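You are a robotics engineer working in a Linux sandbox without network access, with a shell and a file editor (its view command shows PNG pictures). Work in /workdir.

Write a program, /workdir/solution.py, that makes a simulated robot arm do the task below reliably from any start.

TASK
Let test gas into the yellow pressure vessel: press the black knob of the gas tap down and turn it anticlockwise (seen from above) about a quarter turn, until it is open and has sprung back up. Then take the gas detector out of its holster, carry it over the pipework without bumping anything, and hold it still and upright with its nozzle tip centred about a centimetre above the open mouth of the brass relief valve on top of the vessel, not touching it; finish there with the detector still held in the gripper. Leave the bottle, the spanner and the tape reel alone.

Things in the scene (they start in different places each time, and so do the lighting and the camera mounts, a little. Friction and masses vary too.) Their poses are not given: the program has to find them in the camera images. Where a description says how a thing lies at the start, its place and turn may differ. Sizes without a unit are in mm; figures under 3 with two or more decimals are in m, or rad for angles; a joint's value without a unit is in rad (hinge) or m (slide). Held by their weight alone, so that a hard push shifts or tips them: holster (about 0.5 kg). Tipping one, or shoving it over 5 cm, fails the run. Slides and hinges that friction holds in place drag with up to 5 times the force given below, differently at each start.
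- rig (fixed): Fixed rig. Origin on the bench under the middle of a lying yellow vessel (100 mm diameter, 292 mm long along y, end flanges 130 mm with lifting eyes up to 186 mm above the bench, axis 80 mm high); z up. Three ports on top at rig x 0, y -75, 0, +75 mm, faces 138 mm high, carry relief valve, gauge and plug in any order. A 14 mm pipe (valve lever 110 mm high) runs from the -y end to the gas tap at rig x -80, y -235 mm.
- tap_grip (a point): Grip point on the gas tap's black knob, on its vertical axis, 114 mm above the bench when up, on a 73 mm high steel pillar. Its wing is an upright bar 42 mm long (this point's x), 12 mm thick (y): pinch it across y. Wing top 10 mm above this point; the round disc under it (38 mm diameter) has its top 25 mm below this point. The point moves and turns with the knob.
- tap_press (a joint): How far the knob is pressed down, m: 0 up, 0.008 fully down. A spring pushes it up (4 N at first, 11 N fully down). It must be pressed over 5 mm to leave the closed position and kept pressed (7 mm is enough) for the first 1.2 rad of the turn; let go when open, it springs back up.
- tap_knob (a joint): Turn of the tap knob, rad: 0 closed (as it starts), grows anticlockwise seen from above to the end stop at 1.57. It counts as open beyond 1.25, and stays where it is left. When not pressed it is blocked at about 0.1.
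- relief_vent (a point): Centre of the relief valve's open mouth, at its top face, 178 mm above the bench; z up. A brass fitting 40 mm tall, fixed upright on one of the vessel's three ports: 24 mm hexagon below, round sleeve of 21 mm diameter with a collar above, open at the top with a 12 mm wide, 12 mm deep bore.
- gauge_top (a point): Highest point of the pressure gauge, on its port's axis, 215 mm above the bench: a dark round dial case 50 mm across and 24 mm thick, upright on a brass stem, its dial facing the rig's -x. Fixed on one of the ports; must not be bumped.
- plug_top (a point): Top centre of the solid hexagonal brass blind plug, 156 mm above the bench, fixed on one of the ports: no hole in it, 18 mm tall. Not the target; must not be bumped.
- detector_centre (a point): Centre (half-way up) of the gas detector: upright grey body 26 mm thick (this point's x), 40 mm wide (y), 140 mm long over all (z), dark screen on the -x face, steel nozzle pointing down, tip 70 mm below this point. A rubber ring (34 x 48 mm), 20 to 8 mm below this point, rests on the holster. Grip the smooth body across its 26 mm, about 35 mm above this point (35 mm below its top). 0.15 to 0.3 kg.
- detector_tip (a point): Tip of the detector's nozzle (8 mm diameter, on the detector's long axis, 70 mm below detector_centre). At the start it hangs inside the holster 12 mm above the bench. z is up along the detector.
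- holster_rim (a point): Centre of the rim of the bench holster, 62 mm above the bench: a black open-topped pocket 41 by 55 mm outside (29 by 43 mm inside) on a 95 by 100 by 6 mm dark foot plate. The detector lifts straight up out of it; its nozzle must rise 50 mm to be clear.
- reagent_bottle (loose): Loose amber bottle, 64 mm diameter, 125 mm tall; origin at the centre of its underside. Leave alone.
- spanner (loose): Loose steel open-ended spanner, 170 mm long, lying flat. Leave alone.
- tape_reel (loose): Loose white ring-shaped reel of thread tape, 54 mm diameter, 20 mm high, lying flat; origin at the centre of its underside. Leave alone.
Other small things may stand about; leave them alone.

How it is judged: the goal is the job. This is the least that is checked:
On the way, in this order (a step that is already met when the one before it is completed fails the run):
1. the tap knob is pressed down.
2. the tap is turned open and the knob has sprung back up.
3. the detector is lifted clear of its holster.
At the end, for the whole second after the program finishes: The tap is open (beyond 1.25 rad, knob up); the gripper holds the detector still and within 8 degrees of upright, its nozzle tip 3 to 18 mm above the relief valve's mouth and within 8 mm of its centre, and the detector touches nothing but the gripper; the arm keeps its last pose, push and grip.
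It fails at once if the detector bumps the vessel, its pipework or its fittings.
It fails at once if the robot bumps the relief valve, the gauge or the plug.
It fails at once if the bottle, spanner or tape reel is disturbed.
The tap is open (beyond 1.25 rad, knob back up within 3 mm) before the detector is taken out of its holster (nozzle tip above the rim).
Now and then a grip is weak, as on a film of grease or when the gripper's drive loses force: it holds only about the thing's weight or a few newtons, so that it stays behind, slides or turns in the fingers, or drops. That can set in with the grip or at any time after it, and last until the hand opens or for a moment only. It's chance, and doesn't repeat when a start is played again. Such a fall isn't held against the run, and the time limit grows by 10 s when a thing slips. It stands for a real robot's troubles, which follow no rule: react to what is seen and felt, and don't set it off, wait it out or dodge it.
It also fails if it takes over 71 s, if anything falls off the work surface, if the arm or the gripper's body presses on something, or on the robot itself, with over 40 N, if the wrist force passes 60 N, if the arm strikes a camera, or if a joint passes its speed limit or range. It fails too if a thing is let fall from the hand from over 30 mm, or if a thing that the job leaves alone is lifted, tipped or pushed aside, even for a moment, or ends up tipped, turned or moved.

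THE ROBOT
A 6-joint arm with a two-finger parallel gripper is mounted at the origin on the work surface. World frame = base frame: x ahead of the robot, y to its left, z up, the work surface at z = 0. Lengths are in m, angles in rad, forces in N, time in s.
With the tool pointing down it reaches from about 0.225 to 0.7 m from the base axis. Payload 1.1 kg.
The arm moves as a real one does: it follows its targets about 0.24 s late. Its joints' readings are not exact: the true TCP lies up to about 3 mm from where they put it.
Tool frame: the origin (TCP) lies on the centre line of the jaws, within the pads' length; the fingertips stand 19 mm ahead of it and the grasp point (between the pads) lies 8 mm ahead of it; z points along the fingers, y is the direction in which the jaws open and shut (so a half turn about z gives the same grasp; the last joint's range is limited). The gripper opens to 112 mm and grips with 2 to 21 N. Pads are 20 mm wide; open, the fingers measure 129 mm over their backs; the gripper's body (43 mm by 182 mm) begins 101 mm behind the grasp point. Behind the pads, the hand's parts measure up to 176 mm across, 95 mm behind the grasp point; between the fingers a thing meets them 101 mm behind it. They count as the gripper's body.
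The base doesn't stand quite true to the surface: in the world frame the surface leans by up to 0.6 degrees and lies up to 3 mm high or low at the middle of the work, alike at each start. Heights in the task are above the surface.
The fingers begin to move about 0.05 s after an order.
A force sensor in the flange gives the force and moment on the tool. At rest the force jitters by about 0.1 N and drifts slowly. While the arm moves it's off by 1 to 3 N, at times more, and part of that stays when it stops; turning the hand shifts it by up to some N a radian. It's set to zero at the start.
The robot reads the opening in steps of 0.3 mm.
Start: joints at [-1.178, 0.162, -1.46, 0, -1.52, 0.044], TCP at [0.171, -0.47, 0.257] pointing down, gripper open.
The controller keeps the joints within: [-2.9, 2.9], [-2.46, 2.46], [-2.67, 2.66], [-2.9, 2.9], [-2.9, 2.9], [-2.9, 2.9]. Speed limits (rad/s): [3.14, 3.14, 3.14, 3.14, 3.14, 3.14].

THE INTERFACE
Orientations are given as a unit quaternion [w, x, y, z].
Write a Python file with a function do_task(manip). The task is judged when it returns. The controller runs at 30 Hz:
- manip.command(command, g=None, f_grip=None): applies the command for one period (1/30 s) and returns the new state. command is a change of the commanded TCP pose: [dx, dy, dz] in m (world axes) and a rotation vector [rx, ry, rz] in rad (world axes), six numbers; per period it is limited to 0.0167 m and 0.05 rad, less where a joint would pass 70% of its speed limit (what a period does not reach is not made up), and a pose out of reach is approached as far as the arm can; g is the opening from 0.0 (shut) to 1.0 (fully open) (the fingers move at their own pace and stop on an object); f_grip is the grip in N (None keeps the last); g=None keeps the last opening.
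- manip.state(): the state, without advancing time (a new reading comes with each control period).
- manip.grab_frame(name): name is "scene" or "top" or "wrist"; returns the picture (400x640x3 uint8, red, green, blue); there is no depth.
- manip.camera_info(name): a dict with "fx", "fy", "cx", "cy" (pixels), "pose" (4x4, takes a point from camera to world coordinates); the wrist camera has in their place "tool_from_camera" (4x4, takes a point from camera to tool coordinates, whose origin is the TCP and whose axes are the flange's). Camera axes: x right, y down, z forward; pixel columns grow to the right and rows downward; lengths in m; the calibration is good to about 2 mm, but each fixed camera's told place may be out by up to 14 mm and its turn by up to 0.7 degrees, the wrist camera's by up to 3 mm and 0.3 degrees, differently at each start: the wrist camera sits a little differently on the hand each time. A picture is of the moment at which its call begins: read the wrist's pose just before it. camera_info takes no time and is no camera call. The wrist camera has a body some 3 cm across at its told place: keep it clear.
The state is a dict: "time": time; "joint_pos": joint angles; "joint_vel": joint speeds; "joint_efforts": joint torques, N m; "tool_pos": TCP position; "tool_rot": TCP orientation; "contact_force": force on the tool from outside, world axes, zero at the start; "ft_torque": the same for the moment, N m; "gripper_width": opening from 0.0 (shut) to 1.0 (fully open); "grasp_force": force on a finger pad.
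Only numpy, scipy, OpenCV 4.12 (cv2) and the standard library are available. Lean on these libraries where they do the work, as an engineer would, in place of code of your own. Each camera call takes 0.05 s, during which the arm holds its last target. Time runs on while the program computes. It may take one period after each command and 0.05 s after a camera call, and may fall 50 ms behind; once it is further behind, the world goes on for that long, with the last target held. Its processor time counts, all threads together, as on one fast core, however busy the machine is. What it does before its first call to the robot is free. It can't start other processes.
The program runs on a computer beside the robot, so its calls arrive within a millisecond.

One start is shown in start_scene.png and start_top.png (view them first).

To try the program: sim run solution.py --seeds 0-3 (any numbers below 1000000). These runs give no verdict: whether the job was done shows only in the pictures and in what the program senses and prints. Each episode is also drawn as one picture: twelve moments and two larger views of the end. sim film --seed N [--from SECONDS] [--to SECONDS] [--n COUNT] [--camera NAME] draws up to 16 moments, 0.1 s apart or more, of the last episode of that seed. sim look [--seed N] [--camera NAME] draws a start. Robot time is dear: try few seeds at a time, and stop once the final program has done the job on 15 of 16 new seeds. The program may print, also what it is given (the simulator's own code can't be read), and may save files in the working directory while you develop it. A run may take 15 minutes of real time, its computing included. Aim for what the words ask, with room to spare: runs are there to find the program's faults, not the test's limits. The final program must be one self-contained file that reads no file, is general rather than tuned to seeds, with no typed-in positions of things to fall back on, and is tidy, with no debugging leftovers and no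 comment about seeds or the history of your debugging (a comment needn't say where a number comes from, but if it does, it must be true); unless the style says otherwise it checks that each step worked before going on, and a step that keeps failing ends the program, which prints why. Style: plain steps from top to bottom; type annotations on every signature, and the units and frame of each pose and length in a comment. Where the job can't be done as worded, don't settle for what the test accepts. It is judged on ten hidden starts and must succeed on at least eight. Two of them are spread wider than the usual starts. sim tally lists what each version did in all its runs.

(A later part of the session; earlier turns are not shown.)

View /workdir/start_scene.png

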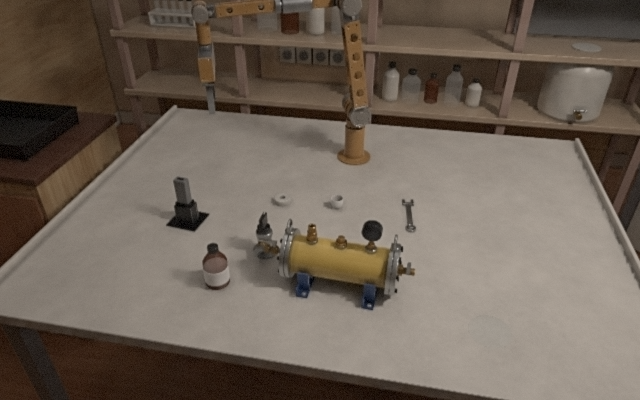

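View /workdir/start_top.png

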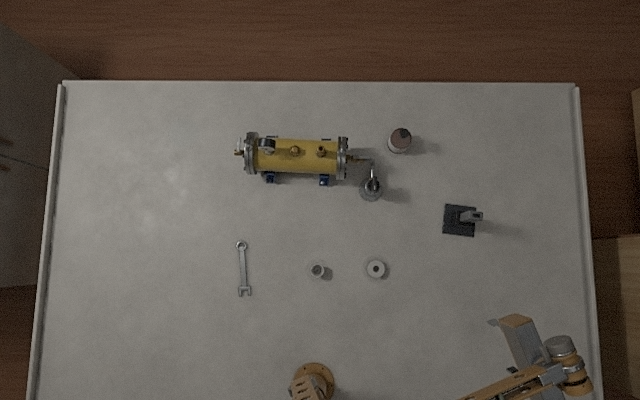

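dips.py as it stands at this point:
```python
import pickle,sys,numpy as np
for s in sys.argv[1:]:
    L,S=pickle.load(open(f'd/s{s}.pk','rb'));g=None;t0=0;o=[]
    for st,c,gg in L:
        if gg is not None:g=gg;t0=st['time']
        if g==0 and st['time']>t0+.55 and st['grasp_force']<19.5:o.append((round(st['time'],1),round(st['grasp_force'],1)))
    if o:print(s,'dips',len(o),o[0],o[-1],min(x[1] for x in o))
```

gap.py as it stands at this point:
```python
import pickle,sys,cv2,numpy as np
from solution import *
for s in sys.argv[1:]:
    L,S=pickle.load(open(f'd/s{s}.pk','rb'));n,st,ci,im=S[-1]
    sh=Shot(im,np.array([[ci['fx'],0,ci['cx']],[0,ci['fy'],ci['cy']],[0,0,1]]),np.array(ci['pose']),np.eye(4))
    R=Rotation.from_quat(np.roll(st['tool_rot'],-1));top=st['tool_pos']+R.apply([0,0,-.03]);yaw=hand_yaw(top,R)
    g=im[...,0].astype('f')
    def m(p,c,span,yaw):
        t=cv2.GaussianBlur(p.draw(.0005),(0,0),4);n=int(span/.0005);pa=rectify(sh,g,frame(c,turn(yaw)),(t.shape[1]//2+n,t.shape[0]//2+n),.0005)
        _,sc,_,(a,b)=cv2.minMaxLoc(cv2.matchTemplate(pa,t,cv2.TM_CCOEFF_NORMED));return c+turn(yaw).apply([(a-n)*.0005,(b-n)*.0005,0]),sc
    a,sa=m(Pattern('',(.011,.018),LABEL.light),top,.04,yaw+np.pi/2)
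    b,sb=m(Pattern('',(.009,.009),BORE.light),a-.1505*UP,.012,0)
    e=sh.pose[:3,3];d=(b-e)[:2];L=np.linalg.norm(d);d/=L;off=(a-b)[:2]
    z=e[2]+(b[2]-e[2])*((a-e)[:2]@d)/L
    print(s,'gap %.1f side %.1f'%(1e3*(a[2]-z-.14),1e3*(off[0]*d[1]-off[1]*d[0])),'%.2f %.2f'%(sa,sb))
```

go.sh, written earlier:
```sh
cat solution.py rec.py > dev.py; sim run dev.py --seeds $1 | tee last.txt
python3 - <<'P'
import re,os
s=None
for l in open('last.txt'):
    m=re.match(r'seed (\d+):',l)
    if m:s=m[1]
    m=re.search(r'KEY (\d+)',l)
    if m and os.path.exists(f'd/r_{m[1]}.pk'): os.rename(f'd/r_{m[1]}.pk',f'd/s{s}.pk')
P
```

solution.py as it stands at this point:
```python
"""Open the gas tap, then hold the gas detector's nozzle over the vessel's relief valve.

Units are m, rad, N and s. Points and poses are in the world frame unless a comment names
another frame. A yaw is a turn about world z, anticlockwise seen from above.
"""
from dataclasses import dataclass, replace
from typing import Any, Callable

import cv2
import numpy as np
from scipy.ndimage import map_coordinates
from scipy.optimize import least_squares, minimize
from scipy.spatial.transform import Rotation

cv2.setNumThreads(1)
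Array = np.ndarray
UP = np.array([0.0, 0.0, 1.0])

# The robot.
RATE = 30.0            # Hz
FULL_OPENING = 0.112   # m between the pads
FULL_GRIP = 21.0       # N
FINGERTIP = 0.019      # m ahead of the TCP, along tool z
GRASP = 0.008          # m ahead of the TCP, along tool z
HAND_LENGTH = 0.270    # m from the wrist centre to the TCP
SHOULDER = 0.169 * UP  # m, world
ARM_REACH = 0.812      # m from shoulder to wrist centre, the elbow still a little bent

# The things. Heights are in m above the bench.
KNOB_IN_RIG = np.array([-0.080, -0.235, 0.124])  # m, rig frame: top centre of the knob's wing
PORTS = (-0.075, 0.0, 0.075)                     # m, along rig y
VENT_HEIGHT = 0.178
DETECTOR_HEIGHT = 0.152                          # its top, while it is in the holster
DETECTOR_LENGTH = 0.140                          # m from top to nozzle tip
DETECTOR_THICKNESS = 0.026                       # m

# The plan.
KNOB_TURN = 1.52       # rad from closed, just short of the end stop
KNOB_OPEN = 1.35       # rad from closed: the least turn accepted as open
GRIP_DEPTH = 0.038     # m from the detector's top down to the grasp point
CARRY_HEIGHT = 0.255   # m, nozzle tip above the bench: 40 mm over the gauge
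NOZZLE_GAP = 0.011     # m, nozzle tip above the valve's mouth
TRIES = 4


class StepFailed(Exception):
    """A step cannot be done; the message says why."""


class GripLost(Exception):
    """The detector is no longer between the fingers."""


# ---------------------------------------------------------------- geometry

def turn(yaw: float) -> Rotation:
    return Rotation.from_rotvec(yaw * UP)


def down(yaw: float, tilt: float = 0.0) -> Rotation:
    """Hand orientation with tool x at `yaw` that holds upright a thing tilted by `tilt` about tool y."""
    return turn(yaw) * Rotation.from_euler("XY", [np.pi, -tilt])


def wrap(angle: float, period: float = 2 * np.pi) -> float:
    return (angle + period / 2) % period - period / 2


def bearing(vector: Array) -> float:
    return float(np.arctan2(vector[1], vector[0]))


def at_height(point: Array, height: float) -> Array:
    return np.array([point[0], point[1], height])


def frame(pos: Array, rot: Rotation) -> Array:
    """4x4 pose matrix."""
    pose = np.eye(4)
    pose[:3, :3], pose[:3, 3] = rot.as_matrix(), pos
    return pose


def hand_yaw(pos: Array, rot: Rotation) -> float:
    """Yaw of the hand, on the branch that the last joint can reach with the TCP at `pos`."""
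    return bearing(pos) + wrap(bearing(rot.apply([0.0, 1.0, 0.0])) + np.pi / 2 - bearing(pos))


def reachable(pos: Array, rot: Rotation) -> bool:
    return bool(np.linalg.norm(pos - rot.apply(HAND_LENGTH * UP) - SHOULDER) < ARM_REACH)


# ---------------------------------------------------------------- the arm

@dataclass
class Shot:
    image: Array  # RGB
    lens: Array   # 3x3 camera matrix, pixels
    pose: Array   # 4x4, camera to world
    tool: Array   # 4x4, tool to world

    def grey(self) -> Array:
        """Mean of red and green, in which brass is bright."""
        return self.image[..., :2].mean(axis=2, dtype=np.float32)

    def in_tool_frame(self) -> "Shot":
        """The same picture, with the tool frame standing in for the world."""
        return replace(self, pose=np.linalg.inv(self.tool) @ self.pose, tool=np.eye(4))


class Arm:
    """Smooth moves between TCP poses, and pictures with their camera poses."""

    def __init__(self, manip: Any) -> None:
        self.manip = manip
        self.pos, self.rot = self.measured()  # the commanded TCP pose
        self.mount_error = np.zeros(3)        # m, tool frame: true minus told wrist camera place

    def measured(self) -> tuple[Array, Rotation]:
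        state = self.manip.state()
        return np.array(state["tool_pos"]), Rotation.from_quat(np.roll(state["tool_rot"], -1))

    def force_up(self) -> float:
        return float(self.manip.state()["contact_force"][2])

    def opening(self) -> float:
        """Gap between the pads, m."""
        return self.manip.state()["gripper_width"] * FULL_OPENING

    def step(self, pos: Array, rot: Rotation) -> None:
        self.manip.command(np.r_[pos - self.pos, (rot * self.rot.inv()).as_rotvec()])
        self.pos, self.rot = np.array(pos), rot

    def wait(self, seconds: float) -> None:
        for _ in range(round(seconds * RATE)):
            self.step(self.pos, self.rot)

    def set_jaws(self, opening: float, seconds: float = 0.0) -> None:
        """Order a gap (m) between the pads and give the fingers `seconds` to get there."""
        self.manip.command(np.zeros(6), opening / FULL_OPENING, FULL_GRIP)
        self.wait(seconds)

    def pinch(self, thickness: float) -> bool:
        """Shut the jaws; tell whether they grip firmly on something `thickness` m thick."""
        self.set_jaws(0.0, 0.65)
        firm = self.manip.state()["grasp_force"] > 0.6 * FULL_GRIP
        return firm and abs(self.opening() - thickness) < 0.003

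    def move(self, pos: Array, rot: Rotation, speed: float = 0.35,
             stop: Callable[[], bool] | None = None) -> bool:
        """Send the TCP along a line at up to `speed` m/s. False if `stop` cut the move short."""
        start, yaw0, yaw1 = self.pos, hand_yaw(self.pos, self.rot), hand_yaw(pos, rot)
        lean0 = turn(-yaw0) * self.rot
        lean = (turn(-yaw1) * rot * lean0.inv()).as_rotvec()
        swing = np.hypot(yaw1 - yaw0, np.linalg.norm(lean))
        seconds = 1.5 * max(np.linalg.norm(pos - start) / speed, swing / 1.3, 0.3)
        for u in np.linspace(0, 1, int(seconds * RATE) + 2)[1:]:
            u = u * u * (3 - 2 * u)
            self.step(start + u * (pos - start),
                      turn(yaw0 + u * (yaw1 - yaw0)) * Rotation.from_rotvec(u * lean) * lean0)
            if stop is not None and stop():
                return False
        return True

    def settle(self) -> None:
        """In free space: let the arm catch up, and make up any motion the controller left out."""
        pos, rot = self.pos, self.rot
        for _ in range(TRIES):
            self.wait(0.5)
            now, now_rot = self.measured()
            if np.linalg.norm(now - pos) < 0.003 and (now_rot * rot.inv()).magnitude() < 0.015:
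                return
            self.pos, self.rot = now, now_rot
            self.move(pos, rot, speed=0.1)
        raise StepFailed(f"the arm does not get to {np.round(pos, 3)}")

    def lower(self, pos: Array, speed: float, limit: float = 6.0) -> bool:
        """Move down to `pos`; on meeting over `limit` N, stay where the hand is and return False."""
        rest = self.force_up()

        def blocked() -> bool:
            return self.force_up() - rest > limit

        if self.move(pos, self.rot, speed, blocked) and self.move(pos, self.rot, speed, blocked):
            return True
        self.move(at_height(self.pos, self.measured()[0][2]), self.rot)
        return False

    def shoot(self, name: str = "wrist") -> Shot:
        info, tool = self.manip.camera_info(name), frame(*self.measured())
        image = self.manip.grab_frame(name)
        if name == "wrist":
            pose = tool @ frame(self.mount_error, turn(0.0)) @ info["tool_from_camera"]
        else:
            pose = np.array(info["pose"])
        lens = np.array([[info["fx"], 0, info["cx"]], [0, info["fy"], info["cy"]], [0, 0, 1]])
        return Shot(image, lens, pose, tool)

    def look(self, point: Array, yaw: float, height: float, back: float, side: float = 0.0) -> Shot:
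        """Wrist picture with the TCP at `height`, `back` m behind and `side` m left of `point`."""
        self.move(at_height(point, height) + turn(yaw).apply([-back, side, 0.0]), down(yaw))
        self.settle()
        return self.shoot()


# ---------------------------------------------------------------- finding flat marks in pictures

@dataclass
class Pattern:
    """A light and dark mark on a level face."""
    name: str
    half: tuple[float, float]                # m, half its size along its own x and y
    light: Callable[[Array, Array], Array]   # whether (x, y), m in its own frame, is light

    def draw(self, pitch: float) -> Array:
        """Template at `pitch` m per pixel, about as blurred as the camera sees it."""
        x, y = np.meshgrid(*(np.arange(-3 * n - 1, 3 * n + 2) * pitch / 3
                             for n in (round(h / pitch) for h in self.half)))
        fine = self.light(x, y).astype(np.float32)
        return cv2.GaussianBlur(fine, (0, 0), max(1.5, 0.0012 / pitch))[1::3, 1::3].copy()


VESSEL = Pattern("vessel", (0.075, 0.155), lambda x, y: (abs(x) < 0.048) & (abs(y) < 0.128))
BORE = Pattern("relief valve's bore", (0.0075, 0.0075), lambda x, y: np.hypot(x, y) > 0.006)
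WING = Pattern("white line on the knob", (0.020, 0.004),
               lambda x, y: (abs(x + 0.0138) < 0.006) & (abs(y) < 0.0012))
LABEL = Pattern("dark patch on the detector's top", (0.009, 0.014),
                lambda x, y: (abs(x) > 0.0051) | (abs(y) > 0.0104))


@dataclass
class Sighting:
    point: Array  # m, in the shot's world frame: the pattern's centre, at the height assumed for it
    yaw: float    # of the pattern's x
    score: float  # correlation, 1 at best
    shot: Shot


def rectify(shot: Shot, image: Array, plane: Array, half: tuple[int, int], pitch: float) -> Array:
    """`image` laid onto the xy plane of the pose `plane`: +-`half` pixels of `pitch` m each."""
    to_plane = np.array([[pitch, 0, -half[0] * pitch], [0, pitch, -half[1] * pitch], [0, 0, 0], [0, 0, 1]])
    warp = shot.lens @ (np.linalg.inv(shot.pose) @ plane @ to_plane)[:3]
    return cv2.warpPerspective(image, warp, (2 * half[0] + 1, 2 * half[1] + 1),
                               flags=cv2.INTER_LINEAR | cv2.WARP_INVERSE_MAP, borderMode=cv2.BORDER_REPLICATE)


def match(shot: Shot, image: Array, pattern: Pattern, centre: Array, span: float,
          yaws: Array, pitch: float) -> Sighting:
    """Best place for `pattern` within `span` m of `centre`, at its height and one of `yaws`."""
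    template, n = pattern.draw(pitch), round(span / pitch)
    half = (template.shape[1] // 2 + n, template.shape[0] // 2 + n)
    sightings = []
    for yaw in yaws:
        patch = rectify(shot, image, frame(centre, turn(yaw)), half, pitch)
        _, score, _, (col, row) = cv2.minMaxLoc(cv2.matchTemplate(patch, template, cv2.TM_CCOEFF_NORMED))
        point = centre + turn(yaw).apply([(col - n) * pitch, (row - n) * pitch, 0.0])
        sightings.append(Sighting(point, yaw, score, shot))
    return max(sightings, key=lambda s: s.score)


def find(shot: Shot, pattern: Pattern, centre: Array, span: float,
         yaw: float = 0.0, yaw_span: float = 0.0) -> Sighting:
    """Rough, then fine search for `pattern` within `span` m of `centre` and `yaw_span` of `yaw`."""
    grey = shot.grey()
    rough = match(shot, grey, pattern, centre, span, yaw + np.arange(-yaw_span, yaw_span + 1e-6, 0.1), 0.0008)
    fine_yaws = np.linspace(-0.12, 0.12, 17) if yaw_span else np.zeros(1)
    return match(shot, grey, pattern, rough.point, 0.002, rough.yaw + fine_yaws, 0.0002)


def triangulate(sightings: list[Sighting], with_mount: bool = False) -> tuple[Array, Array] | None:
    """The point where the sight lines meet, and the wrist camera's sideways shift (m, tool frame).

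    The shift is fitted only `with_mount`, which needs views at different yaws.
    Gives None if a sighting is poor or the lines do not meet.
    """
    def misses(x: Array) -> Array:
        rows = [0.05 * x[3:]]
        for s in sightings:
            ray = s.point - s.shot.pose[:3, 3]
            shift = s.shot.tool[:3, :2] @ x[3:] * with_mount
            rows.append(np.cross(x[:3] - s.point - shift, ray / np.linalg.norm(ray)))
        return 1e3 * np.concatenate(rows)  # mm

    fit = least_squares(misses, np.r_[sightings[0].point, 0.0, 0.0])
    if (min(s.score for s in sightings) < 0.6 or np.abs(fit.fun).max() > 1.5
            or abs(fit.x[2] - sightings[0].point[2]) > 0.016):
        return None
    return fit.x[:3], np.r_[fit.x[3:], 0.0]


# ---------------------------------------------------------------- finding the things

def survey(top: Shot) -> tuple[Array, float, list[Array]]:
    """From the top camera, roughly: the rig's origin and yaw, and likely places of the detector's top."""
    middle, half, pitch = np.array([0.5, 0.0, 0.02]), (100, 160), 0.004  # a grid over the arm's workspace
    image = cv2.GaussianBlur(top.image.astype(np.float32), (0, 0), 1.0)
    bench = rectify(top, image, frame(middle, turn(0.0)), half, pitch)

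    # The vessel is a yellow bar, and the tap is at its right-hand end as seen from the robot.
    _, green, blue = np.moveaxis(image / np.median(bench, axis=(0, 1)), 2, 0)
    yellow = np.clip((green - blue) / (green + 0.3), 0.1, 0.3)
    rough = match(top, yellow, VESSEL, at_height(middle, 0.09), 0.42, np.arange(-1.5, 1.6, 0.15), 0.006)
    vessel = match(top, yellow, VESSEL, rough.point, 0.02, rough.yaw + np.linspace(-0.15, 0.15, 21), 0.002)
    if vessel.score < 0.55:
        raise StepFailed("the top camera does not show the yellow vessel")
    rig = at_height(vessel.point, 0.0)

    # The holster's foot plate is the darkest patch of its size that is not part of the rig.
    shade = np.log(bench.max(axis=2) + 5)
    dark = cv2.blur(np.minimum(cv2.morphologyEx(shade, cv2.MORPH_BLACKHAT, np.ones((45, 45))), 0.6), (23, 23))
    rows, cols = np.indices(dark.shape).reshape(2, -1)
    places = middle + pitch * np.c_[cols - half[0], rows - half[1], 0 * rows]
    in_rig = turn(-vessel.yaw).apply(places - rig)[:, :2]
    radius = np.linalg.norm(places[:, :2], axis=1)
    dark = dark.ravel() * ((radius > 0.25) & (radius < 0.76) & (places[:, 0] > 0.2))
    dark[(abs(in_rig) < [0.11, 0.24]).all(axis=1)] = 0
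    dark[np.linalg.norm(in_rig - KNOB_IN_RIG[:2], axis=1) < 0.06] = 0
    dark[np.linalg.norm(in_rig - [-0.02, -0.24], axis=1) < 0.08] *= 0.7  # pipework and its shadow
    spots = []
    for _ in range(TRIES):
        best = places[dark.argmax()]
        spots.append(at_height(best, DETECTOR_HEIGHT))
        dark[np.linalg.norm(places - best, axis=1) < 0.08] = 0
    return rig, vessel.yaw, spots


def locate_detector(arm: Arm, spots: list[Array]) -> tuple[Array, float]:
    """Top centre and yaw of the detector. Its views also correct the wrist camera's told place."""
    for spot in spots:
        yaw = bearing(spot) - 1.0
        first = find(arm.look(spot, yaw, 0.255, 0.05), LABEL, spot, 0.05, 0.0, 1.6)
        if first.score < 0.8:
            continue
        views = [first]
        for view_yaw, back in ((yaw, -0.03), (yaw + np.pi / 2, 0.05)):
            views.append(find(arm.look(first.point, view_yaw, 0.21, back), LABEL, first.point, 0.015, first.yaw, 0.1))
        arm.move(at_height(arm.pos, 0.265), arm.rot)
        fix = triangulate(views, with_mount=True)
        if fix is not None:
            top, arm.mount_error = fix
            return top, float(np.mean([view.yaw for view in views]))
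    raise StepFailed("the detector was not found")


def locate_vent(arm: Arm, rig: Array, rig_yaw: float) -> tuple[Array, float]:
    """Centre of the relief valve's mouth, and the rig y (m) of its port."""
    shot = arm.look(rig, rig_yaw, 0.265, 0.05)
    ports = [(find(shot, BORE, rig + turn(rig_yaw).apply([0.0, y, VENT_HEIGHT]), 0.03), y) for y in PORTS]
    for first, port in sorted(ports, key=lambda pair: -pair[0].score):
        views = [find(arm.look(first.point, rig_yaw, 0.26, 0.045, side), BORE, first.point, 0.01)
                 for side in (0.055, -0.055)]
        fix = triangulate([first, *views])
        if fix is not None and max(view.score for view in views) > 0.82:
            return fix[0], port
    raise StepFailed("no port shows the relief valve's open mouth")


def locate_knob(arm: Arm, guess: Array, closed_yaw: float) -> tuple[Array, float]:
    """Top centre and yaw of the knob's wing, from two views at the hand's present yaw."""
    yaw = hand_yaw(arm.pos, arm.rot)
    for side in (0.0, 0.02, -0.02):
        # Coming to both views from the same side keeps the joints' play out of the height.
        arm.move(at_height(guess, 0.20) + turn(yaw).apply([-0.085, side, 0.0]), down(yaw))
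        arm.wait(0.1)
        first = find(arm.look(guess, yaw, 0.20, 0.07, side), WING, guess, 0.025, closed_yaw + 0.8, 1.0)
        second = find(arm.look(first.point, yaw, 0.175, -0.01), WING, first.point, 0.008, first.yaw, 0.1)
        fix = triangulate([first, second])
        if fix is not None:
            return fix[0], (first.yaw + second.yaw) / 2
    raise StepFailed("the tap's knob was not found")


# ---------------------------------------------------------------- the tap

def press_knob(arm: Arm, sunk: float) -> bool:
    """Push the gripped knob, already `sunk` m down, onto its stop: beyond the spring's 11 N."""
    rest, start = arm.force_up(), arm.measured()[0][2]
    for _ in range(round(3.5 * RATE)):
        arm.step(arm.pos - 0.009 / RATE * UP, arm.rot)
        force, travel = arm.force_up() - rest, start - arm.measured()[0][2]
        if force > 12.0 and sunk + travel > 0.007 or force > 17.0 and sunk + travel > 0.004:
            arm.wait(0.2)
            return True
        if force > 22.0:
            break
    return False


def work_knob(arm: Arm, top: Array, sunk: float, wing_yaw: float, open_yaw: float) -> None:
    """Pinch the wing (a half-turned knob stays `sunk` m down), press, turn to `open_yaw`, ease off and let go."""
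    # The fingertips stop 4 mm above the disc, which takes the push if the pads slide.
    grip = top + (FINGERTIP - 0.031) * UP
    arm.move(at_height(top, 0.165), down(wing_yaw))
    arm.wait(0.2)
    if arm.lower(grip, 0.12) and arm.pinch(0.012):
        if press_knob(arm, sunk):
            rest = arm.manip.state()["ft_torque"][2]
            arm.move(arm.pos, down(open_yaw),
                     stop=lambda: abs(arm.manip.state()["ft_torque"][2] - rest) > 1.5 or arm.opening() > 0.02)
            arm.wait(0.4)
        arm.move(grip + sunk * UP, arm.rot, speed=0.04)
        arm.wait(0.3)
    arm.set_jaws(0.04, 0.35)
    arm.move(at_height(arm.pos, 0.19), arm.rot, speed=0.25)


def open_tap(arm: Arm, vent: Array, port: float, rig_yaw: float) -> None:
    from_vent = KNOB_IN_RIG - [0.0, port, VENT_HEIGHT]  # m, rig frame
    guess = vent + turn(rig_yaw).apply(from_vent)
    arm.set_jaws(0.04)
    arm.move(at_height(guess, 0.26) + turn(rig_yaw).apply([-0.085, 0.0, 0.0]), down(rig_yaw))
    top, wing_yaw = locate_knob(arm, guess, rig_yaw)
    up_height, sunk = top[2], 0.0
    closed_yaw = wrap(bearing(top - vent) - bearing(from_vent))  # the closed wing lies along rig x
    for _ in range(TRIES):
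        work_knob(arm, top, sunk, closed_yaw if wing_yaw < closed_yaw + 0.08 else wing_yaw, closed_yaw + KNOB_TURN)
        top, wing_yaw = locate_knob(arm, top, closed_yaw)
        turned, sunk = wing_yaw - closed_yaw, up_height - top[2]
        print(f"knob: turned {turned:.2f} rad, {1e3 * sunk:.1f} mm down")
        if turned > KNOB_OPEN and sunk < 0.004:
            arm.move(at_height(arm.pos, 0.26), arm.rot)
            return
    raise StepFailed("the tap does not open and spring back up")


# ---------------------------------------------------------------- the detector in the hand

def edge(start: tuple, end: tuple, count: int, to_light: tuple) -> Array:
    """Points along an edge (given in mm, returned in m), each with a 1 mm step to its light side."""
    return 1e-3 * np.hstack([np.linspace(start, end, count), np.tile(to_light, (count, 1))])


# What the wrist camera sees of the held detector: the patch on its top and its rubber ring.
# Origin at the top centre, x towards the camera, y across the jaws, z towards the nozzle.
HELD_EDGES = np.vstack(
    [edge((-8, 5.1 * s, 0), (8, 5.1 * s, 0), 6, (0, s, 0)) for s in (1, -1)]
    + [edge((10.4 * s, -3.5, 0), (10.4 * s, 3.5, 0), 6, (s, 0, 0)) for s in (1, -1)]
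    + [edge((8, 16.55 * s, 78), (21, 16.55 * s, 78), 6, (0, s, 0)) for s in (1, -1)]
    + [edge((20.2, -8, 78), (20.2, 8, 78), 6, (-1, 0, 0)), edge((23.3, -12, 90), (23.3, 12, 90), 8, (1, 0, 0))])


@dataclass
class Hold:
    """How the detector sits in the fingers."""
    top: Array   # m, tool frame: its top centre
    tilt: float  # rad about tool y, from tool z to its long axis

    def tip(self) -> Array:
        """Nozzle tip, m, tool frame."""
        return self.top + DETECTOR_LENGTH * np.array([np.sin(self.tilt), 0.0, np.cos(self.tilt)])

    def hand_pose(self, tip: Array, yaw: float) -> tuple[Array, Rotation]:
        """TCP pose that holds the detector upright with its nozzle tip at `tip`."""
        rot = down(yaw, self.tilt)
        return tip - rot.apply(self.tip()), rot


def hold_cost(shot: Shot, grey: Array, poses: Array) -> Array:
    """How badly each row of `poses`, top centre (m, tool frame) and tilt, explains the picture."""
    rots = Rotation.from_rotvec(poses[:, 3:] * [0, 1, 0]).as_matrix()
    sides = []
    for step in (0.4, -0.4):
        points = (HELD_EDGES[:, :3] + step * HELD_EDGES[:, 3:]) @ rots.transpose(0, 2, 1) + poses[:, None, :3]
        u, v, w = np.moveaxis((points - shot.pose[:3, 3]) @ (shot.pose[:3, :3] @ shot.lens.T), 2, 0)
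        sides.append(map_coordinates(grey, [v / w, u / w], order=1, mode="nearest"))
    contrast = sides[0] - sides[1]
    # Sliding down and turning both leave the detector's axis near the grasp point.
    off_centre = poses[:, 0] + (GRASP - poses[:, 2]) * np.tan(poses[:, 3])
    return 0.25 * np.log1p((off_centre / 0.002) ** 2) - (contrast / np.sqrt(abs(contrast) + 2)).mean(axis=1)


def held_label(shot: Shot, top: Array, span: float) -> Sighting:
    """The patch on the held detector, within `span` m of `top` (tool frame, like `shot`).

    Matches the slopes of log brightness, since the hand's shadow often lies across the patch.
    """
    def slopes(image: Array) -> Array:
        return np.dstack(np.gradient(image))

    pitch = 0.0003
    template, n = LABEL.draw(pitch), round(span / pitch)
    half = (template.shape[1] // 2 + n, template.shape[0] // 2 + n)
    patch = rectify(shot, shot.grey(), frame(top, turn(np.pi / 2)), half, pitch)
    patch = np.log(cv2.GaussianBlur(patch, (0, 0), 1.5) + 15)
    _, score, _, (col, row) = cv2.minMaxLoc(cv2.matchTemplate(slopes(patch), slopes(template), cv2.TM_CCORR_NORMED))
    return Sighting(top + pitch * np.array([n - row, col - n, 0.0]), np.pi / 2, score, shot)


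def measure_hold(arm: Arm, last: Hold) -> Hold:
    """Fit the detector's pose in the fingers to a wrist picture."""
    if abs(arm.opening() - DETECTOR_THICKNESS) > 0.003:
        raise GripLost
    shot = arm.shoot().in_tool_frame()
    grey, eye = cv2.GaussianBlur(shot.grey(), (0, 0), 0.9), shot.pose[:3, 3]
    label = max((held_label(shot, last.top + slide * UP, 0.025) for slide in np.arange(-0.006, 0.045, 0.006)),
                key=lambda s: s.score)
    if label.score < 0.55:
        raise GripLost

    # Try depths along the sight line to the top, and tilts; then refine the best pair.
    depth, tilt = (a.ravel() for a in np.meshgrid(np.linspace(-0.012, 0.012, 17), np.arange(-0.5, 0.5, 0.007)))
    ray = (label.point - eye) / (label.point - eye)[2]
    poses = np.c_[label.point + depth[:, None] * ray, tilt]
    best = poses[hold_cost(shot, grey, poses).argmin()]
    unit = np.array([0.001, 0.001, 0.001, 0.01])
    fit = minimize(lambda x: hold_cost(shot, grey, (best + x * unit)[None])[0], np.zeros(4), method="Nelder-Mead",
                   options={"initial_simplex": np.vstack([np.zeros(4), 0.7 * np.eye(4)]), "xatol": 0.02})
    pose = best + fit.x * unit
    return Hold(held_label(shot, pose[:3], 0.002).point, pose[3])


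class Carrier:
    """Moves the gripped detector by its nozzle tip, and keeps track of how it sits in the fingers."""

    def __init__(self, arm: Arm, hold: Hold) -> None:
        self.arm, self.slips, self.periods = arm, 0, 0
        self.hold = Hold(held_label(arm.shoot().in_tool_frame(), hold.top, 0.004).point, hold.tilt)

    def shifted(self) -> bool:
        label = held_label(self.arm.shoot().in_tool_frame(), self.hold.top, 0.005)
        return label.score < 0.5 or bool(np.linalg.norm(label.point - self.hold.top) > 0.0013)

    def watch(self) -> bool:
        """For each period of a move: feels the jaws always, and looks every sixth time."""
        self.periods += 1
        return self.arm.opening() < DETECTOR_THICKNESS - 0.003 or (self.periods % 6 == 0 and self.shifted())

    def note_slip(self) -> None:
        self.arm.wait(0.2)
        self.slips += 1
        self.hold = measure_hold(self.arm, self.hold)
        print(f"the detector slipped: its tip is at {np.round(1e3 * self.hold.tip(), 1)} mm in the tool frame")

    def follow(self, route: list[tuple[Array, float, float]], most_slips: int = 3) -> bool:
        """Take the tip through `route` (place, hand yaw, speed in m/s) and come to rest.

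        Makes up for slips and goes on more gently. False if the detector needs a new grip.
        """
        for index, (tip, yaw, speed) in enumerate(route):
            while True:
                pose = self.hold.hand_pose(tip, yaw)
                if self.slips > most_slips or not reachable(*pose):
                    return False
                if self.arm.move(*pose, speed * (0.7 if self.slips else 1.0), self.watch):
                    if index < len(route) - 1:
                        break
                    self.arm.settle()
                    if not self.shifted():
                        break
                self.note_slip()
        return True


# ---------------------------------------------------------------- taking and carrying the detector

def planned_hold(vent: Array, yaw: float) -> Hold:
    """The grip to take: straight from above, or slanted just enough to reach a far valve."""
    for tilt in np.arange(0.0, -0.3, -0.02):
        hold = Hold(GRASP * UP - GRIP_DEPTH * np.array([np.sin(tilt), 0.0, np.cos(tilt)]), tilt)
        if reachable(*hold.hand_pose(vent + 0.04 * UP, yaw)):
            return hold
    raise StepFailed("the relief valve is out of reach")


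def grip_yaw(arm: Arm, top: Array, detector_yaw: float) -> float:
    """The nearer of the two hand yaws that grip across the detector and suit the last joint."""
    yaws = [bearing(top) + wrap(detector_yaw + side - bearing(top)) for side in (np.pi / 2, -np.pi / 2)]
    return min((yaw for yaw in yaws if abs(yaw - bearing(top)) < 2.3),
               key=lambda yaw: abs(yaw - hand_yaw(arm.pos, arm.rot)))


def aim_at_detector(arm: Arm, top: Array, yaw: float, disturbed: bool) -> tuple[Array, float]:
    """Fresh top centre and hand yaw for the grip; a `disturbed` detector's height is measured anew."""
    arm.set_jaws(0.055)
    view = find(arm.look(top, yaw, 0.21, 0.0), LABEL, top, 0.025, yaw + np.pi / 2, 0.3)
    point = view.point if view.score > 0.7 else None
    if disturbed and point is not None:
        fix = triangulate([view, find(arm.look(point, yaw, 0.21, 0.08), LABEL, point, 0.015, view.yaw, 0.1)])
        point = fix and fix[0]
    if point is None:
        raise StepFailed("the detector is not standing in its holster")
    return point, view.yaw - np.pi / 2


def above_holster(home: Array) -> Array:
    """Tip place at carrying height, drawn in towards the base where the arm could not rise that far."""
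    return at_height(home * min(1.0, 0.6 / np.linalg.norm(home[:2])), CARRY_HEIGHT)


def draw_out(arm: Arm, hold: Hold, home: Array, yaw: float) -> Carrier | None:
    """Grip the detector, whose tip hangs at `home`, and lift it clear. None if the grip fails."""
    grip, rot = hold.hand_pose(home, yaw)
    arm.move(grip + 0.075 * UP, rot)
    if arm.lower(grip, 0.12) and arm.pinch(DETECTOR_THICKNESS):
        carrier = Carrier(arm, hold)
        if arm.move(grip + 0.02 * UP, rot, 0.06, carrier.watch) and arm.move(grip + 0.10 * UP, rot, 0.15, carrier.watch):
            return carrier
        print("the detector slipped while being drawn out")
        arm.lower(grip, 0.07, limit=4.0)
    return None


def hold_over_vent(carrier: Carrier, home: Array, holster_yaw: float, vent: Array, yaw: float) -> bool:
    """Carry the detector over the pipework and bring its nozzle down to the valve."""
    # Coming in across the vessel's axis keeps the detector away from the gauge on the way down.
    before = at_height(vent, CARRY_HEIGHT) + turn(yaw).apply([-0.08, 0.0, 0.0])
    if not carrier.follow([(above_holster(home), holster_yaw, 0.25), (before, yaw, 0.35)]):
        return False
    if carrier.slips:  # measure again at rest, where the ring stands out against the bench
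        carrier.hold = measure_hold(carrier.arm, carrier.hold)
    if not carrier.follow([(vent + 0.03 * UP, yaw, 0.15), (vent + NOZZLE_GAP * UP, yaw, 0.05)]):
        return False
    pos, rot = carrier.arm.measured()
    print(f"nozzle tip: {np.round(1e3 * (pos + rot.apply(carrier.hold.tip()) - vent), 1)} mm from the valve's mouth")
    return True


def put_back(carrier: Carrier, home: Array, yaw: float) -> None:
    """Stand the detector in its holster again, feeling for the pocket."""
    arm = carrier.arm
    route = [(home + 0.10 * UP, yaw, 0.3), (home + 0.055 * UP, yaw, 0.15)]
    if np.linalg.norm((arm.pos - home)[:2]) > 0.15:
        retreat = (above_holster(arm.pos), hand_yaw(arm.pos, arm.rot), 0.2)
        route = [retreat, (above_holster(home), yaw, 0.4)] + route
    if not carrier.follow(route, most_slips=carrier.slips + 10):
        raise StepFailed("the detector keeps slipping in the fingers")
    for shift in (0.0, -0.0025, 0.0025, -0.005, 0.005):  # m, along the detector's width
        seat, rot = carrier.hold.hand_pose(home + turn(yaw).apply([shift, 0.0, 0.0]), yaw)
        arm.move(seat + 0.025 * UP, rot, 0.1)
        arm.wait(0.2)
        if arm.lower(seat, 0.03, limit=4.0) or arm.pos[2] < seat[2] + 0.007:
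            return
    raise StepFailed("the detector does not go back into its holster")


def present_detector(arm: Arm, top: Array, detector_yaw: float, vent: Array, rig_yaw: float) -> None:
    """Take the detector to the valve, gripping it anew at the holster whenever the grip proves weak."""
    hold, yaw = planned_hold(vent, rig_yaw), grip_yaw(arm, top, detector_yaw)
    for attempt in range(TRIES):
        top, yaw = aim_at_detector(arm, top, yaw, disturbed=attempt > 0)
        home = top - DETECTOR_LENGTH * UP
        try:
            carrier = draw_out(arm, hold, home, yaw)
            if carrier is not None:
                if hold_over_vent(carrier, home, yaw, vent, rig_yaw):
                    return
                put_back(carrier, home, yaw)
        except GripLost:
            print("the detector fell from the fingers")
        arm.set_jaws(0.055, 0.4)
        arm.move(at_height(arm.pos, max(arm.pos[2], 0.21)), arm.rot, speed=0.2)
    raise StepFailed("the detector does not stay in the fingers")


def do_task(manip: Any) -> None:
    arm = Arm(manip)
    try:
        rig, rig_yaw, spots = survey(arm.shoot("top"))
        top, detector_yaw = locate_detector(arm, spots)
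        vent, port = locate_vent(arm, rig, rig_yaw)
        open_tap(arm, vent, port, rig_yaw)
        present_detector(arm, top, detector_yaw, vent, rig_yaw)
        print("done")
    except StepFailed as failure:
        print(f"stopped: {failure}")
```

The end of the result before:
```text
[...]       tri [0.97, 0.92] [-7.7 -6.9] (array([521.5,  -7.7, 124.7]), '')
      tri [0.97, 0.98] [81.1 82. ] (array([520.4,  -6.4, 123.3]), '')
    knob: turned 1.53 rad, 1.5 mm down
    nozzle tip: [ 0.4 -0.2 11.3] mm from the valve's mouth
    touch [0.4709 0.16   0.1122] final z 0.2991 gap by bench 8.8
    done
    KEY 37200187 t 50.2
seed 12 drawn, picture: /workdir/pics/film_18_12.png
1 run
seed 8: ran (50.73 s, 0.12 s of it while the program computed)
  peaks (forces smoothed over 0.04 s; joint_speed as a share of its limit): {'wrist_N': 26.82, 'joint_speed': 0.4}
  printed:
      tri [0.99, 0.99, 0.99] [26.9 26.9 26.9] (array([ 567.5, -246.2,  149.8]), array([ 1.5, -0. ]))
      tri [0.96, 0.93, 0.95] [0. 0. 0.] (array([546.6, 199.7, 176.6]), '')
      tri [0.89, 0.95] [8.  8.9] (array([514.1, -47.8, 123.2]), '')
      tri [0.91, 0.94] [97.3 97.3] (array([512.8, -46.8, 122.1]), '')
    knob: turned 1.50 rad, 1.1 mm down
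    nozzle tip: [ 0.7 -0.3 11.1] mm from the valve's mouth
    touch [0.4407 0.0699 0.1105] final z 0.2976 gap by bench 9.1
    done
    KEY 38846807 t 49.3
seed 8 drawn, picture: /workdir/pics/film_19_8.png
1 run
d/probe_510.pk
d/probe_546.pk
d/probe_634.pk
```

```bash
cd /workdir; cat > pv.py <<'E'
import pickle,glob
from solution import *
out=[]
for f in sorted(glob.glob('d/probe_*')):
    ims,K,P,vent=pickle.load(open(f,'rb'));sh=Shot(None,K,P,None)
    d=(vent-P[:3,3])*[1,1,0];d/=np.linalg.norm(d);R=Rotation.from_matrix(np.c_[np.cross(d,UP),-UP,d])
    bg=ims[2][0].astype('f');b=match(sh,bg[...,0].copy(),Pattern('',(.008,.008),BORE.light),vent,.04,[0.],.0005) 
    t=cv2.GaussianBlur(Pattern('',(.009,.009),BORE.light).draw(.0005),(0,0),4);pa=rectify(sh,bg[...,0].copy(),frame(vent,turn(0)),(98,98),.0005)
    _,sc,_,(a,c)=cv2.minMaxLoc(cv2.matchTemplate(pa,t,cv2.TM_CCOEFF_NORMED));v=vent+[(a-80)*.0005,(c-80)*.0005,0];print(f,sc,(v-vent)*1e3,(ims[1][1]-ims[0][1])*1e3)
    row=[]
    for im,_ in ims:
        o=cv2.convertScaleAbs(rectify(sh,im.astype('f'),frame(v+.015*UP,R),(120,180),.0002)[...,::-1],alpha=1.5)
        for k in range(0,50,10): o[255-5*k,:60]=(0,0,255); o[255-5*k,-60:]=(0,0,255)
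        o[::6,120]=(0,0,255);row.append(o)
    out.append(np.hstack(row))
cv2.imwrite('m.png',cv2.resize(np.vstack(out),None,fx=1.4,fy=1.4))
E
python3 pv.py
```

View /workdir/m.png

```text
d/probe_510.pk 0.8890302181243896 [-15.5 -14.5   0. ] [-8.22602147e-02  5.58453275e-03  1.50913711e+01]
d/probe_546.pk 0.8788716793060303 [-33.5  33.5   0. ] [-0.18332055 -0.07629009 14.89688956]
d/probe_634.pk 0.7797113060951233 [19.   0.5  0. ] [ 6.55931278e-03 -1.17220612e-02  1.49080924e+01]
```

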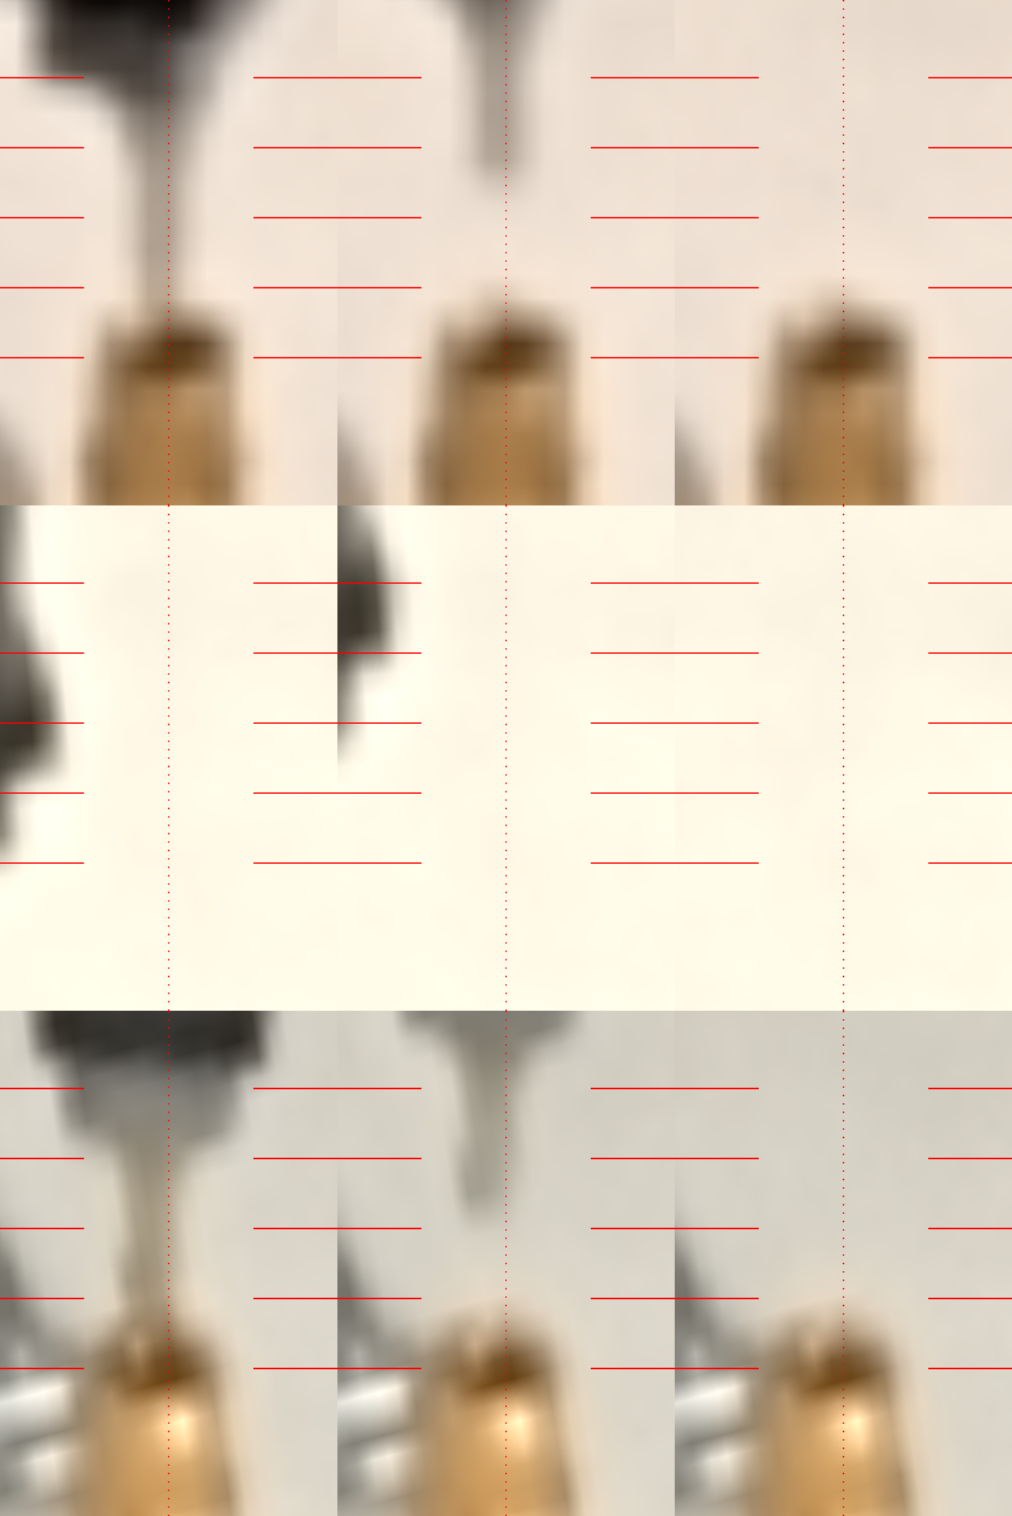

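```bash
cd /workdir; python3 - <<'E'
s=open('solution.py').read()
def R(a,b):
    global s
    assert s.count(a)==1,(a,s.count(a)); s=s.replace(a,b)
R("NOZZLE_GAP = 0.011    # m, nozzle tip above the valve's mouth\n","NOZZLE_GAP = 0.012     # m, computed tip height over the valve's mouth; the real tip hangs 1 to 3 mm lower\n".replace("0.012 ","0.0125")) 
R("TRIES = 4\n","JAWS_AT_KNOB = 0.040   # m between the pads, ready to grip\nJAWS_AT_DETECTOR = 0.055  # m\nTRIES = 4\n")
s=s.replace("set_jaws(0.055","set_jaws(JAWS_AT_DETECTOR").replace("set_jaws(0.04","set_jaws(JAWS_AT_KNOB")
R("DETECTOR_THICKNESS = 0.026                       # m\n","DETECTOR_THICKNESS = 0.026                       # m\nWING_THICKNESS = 0.012                           # m\n")
R("arm.pinch(0.012)","arm.pinch(WING_THICKNESS)")
R("VENT_HEIGHT = 0.178\n","VENT_HEIGHT = 0.178                              # m, the relief valve's mouth\n")
R("# its top, while","# m, its top while")
R("def turn(yaw: float) -> Rotation:\n",'def turn(yaw: float) -> Rotation:\n    """Rotation by `yaw` rad about z."""\n')
R("-> float:\n    return (angle + period",'-> float:\n    """`angle` (rad) brought to within half a `period` of zero."""\n    return (angle + period')
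R("-> float:\n    return float(np.arctan2",'-> float:\n    """Yaw (rad) of a world vector."""\n    return float(np.arctan2')
R("-> Array:\n    return np.array([point[0]",'-> Array:\n    """`point` (m, world) moved straight up or down to z = `height` m."""\n    return np.array([point[0]')
R('"""4x4 pose matrix."""','"""4x4 pose from a position (m) and an orientation given in the same frame."""')
R("with the TCP at `pos`.","with the TCP at `pos` (m, world).")
R("-> bool:\n    return bool(np.linalg.norm(pos - rot",'-> bool:\n    """Whether the arm is long enough for this TCP pose (m, world)."""\n    return bool(np.linalg.norm(pos - rot')
R("# the commanded TCP pose","# the commanded TCP pose (m, world)")
R("Rotation]:\n        state = self","Rotation]:\n        \"\"\"TCP pose (m, world) as the joints read it.\"\"\"\n        state = self")
R("-> float:\n        return float(self.manip","-> float:\n        \"\"\"Force on the tool along world z, N.\"\"\"\n        return float(self.manip")
R("-> None:\n        self.manip.command(np.r_","-> None:\n        \"\"\"Command a TCP pose (m, world) for one period.\"\"\"\n        self.manip.command(np.r_")
R("Send the TCP along a line at up to `speed` m/s. False if `stop` cut the move short.","Send the TCP straight to `pos` (m, world) at up to `speed` m/s. False if `stop` cut it short.")
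R("Move down to `pos`; on meeting over `limit` N, stay where the hand is and return False.","Move down to `pos` (m, world); on meeting over `limit` N, stay there and return False.")
R("        if self.move(pos, self.rot, speed, blocked) and self.move(pos, self.rot, speed, blocked):","        # The second move adds no travel: it keeps feeling while the lagging arm arrives.\n        if self.move(pos, self.rot, speed, blocked) and self.move(pos, self.rot, speed, blocked):")
R("with the TCP at `height`, `back` m behind and `side` m left of `point`.","with the TCP at z = `height` m, `back` m behind and `side` m left of `point` (world).")
R("the rig's origin and yaw, and likely places of the detector's top.","the rig's origin and yaw, and likely places of the detector's top (m, world).")
R("Top centre and yaw of the detector. Its views also correct the wrist camera's told place.\"\"\"\n","Top centre (m, world) and yaw of the detector. Its views also correct the wrist camera's told place.\"\"\"\n    arm.set_jaws(JAWS_AT_DETECTOR)\n")
R("Centre of the relief valve's mouth, and","Centre of the relief valve's mouth (m, world), and")
R("Top centre and yaw of the knob's wing,","Top centre (m, world) and yaw of the knob's wing,")
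R('"""Pinch the wing (a half-turned knob stays `sunk` m down), press, turn to `open_yaw`, ease off and let go."""','"""Pinch the wing below its `top` (m, world), press, turn to `open_yaw`, ease off and let go.\n\n    A half-turned knob is held down by the tap: `sunk` is how far, m.\n    """')
R("rig_yaw: float) -> None:\n    from_vent",'rig_yaw: float) -> None:\n    """Work the knob until it is seen open and up. `vent` (m, world) is on the port at rig y = `port` m."""\n    from_vent')
R("if force > 12.0 and sunk + travel > 0.007 or force > 17.0 and sunk + travel > 0.004:","if (force > 12.0 and sunk + travel > 0.007) or (force > 17.0 and sunk + travel > 0.004):")
R("with its nozzle tip at `tip`.","with its nozzle tip at `tip` (m, world).")
R("through `route` (place, hand yaw, speed in m/s) and come to rest.","through `route` and come to rest. Each leg: place (m, world), hand yaw, speed (m/s).")
R("    def shifted(self) -> bool:\n",'    def shifted(self) -> bool:\n        """Whether a new wrist picture shows the detector\'s top away from its known place."""\n')
R("    def note_slip(self) -> None:\n",'    def note_slip(self) -> None:\n        """Let the slip run out, then measure the new hold."""\n')
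R("just enough to reach a far valve.","just enough to reach a far `vent` (m, world).")
R("that grip across the detector and suit the last joint.","that grip across the detector at `top` (m, world) and suit the last joint.")
R("Fresh top centre and hand yaw","Fresh top centre (m, world) and hand yaw")
R("point = fix and fix[0]","point = None if fix is None else fix[0]")
R("Tip place at carrying height, drawn in towards the base where the arm could not rise that far.","Tip place (m, world) at carrying height over `place`, drawn in where the arm cannot rise that far.")
R("def above_holster(home: Array)","def aloft(place: Array)");R("at_height(home * min(1.0, 0.6 / np.linalg.norm(home[:2]))","at_height(place * min(1.0, 0.6 / np.linalg.norm(place[:2]))")
s=s.replace("above_holster(","aloft(")
R("whose tip hangs at `home`, and","whose tip hangs at `home` (m, world), and")
R("        if arm.move(grip + 0.02 * UP, rot, 0.06, carrier.watch) and arm.move(grip + 0.10 * UP, rot, 0.15, carrier.watch):","        if all(arm.move(grip + rise * UP, rot, speed, carrier.watch) for rise, speed in ((0.02, 0.06), (0.10, 0.15))):")
R("Carry the detector over the pipework and bring its nozzle down to the valve.","Carry the nozzle from `home` over the pipework and down to `vent` (both m, world).")
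R("Stand the detector in its holster again, feeling for the pocket.","Stand the detector in its holster again, its tip at `home` (m, world), feeling for the pocket.")
R("Take the detector to the valve, gripping it anew at the holster whenever the grip proves weak.","Take the detector from `top` to `vent` (both m, world), gripping it anew if the grip proves weak.")
R('''            print("the detector fell from the fingers")
''','''            if np.linalg.norm((arm.pos - home)[:2]) > 0.05:
                raise StepFailed("the detector fell from the fingers, away from its holster") from None
            print("the detector fell from the fingers over its holster")
''')
a=s.index("KNOB_TURN =");b=s.index("TRIES = 4")
s=s[:a]+'''KNOB_TURN = 1.52          # rad from closed, just short of the end stop
KNOB_OPEN = 1.35          # rad from closed: the least turn accepted as open
JAWS_AT_KNOB = 0.040      # m between the pads, ready to grip
JAWS_AT_DETECTOR = 0.055  # m between the pads, ready to grip
GRIP_DEPTH = 0.038        # m from the detector's top down to the grasp point
CARRY_HEIGHT = 0.255      # m, nozzle tip above the bench: 40 mm over the gauge
NOZZLE_GAP = 0.0125       # m, computed tip height over the valve's mouth; the real tip hangs about 2 mm lower
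'''+s[b:]
open('solution.py','w').write(s)
E
awk 'length>120' solution.py; cp solution.py v_final1.py; bash go.sh 100-105 | grep -v "drawn"; python3 dips.py $(seq 100 105); python3 gap.py $(seq 100 105)
```

```text
        if arm.move(grip + 0.02 * UP, rot, 0.06, carrier.watch) and arm.move(grip + 0.10 * UP, rot, 0.15, carrier.watch):
seed 100: ran (40.74 s, 0.07 s of it while the program computed)
  peaks (forces smoothed over 0.04 s; joint_speed as a share of its limit): {'wrist_N': 24.38, 'joint_speed': 0.4}
  printed:
      tri [0.98, 0.96, 0.98] [54.1 54.1 54.1] (array([ 505.1, -262.3,  149.8]), array([ 2.6, -0.5]))
      tri [0.93, 0.94, 0.93] [0. 0. 0.] (array([633.7, 171.3, 175.8]), '')
      tri [0.97, 0.84] [-10.3 -13.5] (array([513.7, -46.7, 122.4]), '')
      tri [0.96, 0.95] [75.9 76.8] (array([512.9, -45.5, 120.8]), '')
    knob: turned 1.51 rad, 1.6 mm down
    nozzle tip: [ 0.4 -0.3 11.3] mm from the valve's mouth
    done
    KEY 38410192 t 39.4
seed 101: ran (37.6 s, 0.15 s of it while the program computed)
  peaks (forces smoothed over 0.04 s; joint_speed as a share of its limit): {'wrist_N': 27.28, 'joint_speed': 0.53}
  printed:
      tri [0.99, 0.98, 0.99] [-18.9 -18.9 -18. ] (array([ 387.9, -362.3,  151.4]), array([ 2.1, -0.9]))
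      tri [0.95, 0.95, 0.95] [0. 0. 0.] (array([529.3, -50.1, 176. ]), '')
      tri [0.89, 0.95] [2.  5.4] (array([ 465.3, -218. ,  124.2]), '')
      tri [0.91, 0.96] [93.4 93.4] (array([ 464. , -217.1,  121.6]), '')
    knob: turned 1.53 rad, 2.6 mm down
    nozzle tip: [ 0.5 -0.4 10.6] mm from the valve's mouth
    done
    KEY 36718542 t 36.2
seed 102: ran (41.21 s, 0.17 s of it while the program computed)
  peaks (forces smoothed over 0.04 s; joint_speed as a share of its limit): {'wrist_N': 26.63, 'joint_speed': 0.4}
  printed:
      tri [0.98, 0.97, 0.98] [-53.3 -53.3 -53.3] (array([ 407.8, -435.2,  146.6]), array([-0.4, -0.6]))
      tri [0.9, 0.89, 0.94] [0. 0. 0.] (array([531.8, 166.1, 174.2]), '')
      tri [0.87, 0.92] [-5.2 -6. ] (array([440.5, -66.2, 120.7]), '')
      tri [0.93, 0.96] [83.3 84.1] (array([439. , -65.1, 118.5]), '')
    knob: turned 1.51 rad, 2.2 mm down
    nozzle tip: [ 0.4 -0.4 10.5] mm from the valve's mouth
    done
    KEY 36937000 t 39.8
seed 103: ran (41.82 s, 0.12 s of it while the program computed)
  peaks (forces smoothed over 0.04 s; joint_speed as a share of its limit): {'wrist_N': 25.16, 'joint_speed': 0.4}
  printed:
      tri [0.98, 0.96, 0.99] [-26.1 -26.9 -26.1] (array([ 463.8, -442.9,  148.6]), array([ 2. , -2.2]))
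      tri [0.94, 0.89, 0.93] [0. 0. 0.] (array([602.4, 204.2, 174.7]), '')
      tri [0.95, 0.96] [10.6 12.9] (array([ 595.5, -117.2,  121.3]), '')
      tri [0.93, 0.96] [101.8 100. ] (array([ 593.9, -116.5,  120.9]), '')
    knob: turned 1.53 rad, 0.5 mm down
    nozzle tip: [ 0.1 -0.6 11.3] mm from the valve's mouth
    done
    KEY 37468773 t 40.4
seed 104: ran (42.03 s, 0.07 s of it while the program computed)
  peaks (forces smoothed over 0.04 s; joint_speed as a share of its limit): {'wrist_N': 24.94, 'joint_speed': 0.4}
  printed:
      tri [0.99, 0.98, 0.99] [17.2 17.2 17.2] (array([ 450.8, -397.6,  149.9]), array([ 2.1, -0.2]))
      tri [0.93, 0.96, 0.95] [0. 0. 0.] (array([602. , 128. , 176.4]), '')
      tri [0.97, 0.98] [-8.6 -7.7] (array([491.1, -94.8, 123. ]), '')
      tri [0.97, 0.98] [79.1 79.1] (array([489.9, -94.2, 121.4]), '')
    knob: turned 1.51 rad, 1.6 mm down
    nozzle tip: [ 0.5 -0.4 11.3] mm from the valve's mouth
    done
    KEY 38782122 t 40.7
seed 105: ran (40.52 s, 0.05 s of it while the program computed)
  peaks (forces smoothed over 0.04 s; joint_speed as a share of its limit): {'wrist_N': 27.66, 'joint_speed': 0.4}
  printed:
      tri [0.99, 0.97, 0.99] [42.7 42.7 42.7] (array([ 525.4, -277.4,  149.9]), array([-0.1, -3.2]))
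      tri [0.96, 0.94, 0.95] [0. 0. 0.] (array([559. ,  41.8, 176.1]), '')
      tri [0.84, 0.92] [-1.4  2. ] (array([ 488.3, -123.9,  123.2]), '')
      tri [0.87, 0.91] [90.3 90.3] (array([ 486.9, -122.9,  121.1]), '')
    knob: turned 1.51 rad, 2.1 mm down
    nozzle tip: [ 0.5 -0.4 10.7] mm from the valve's mouth
    done
    KEY 36596167 t 39.2
6 run
100 gap 12.7 side 1.6 0.67 0.54
101 gap 4.9 side -0.6 0.78 0.88
102 gap 7.2 side -1.1 0.75 0.91
103 gap 8.3 side 1.5 0.82 0.87
104 gap 7.6 side 0.7 0.73 0.91
105 gap 10.1 side 0.4 0.74 0.88
Traceback (most recent call last):
  File "<stdin>", line 5, in <module>
  File "<stdin>", line 4, in R
AssertionError: ("NOZZLE_GAP = 0.011    # m, nozzle tip above the valve's mouth\n", 0)
```

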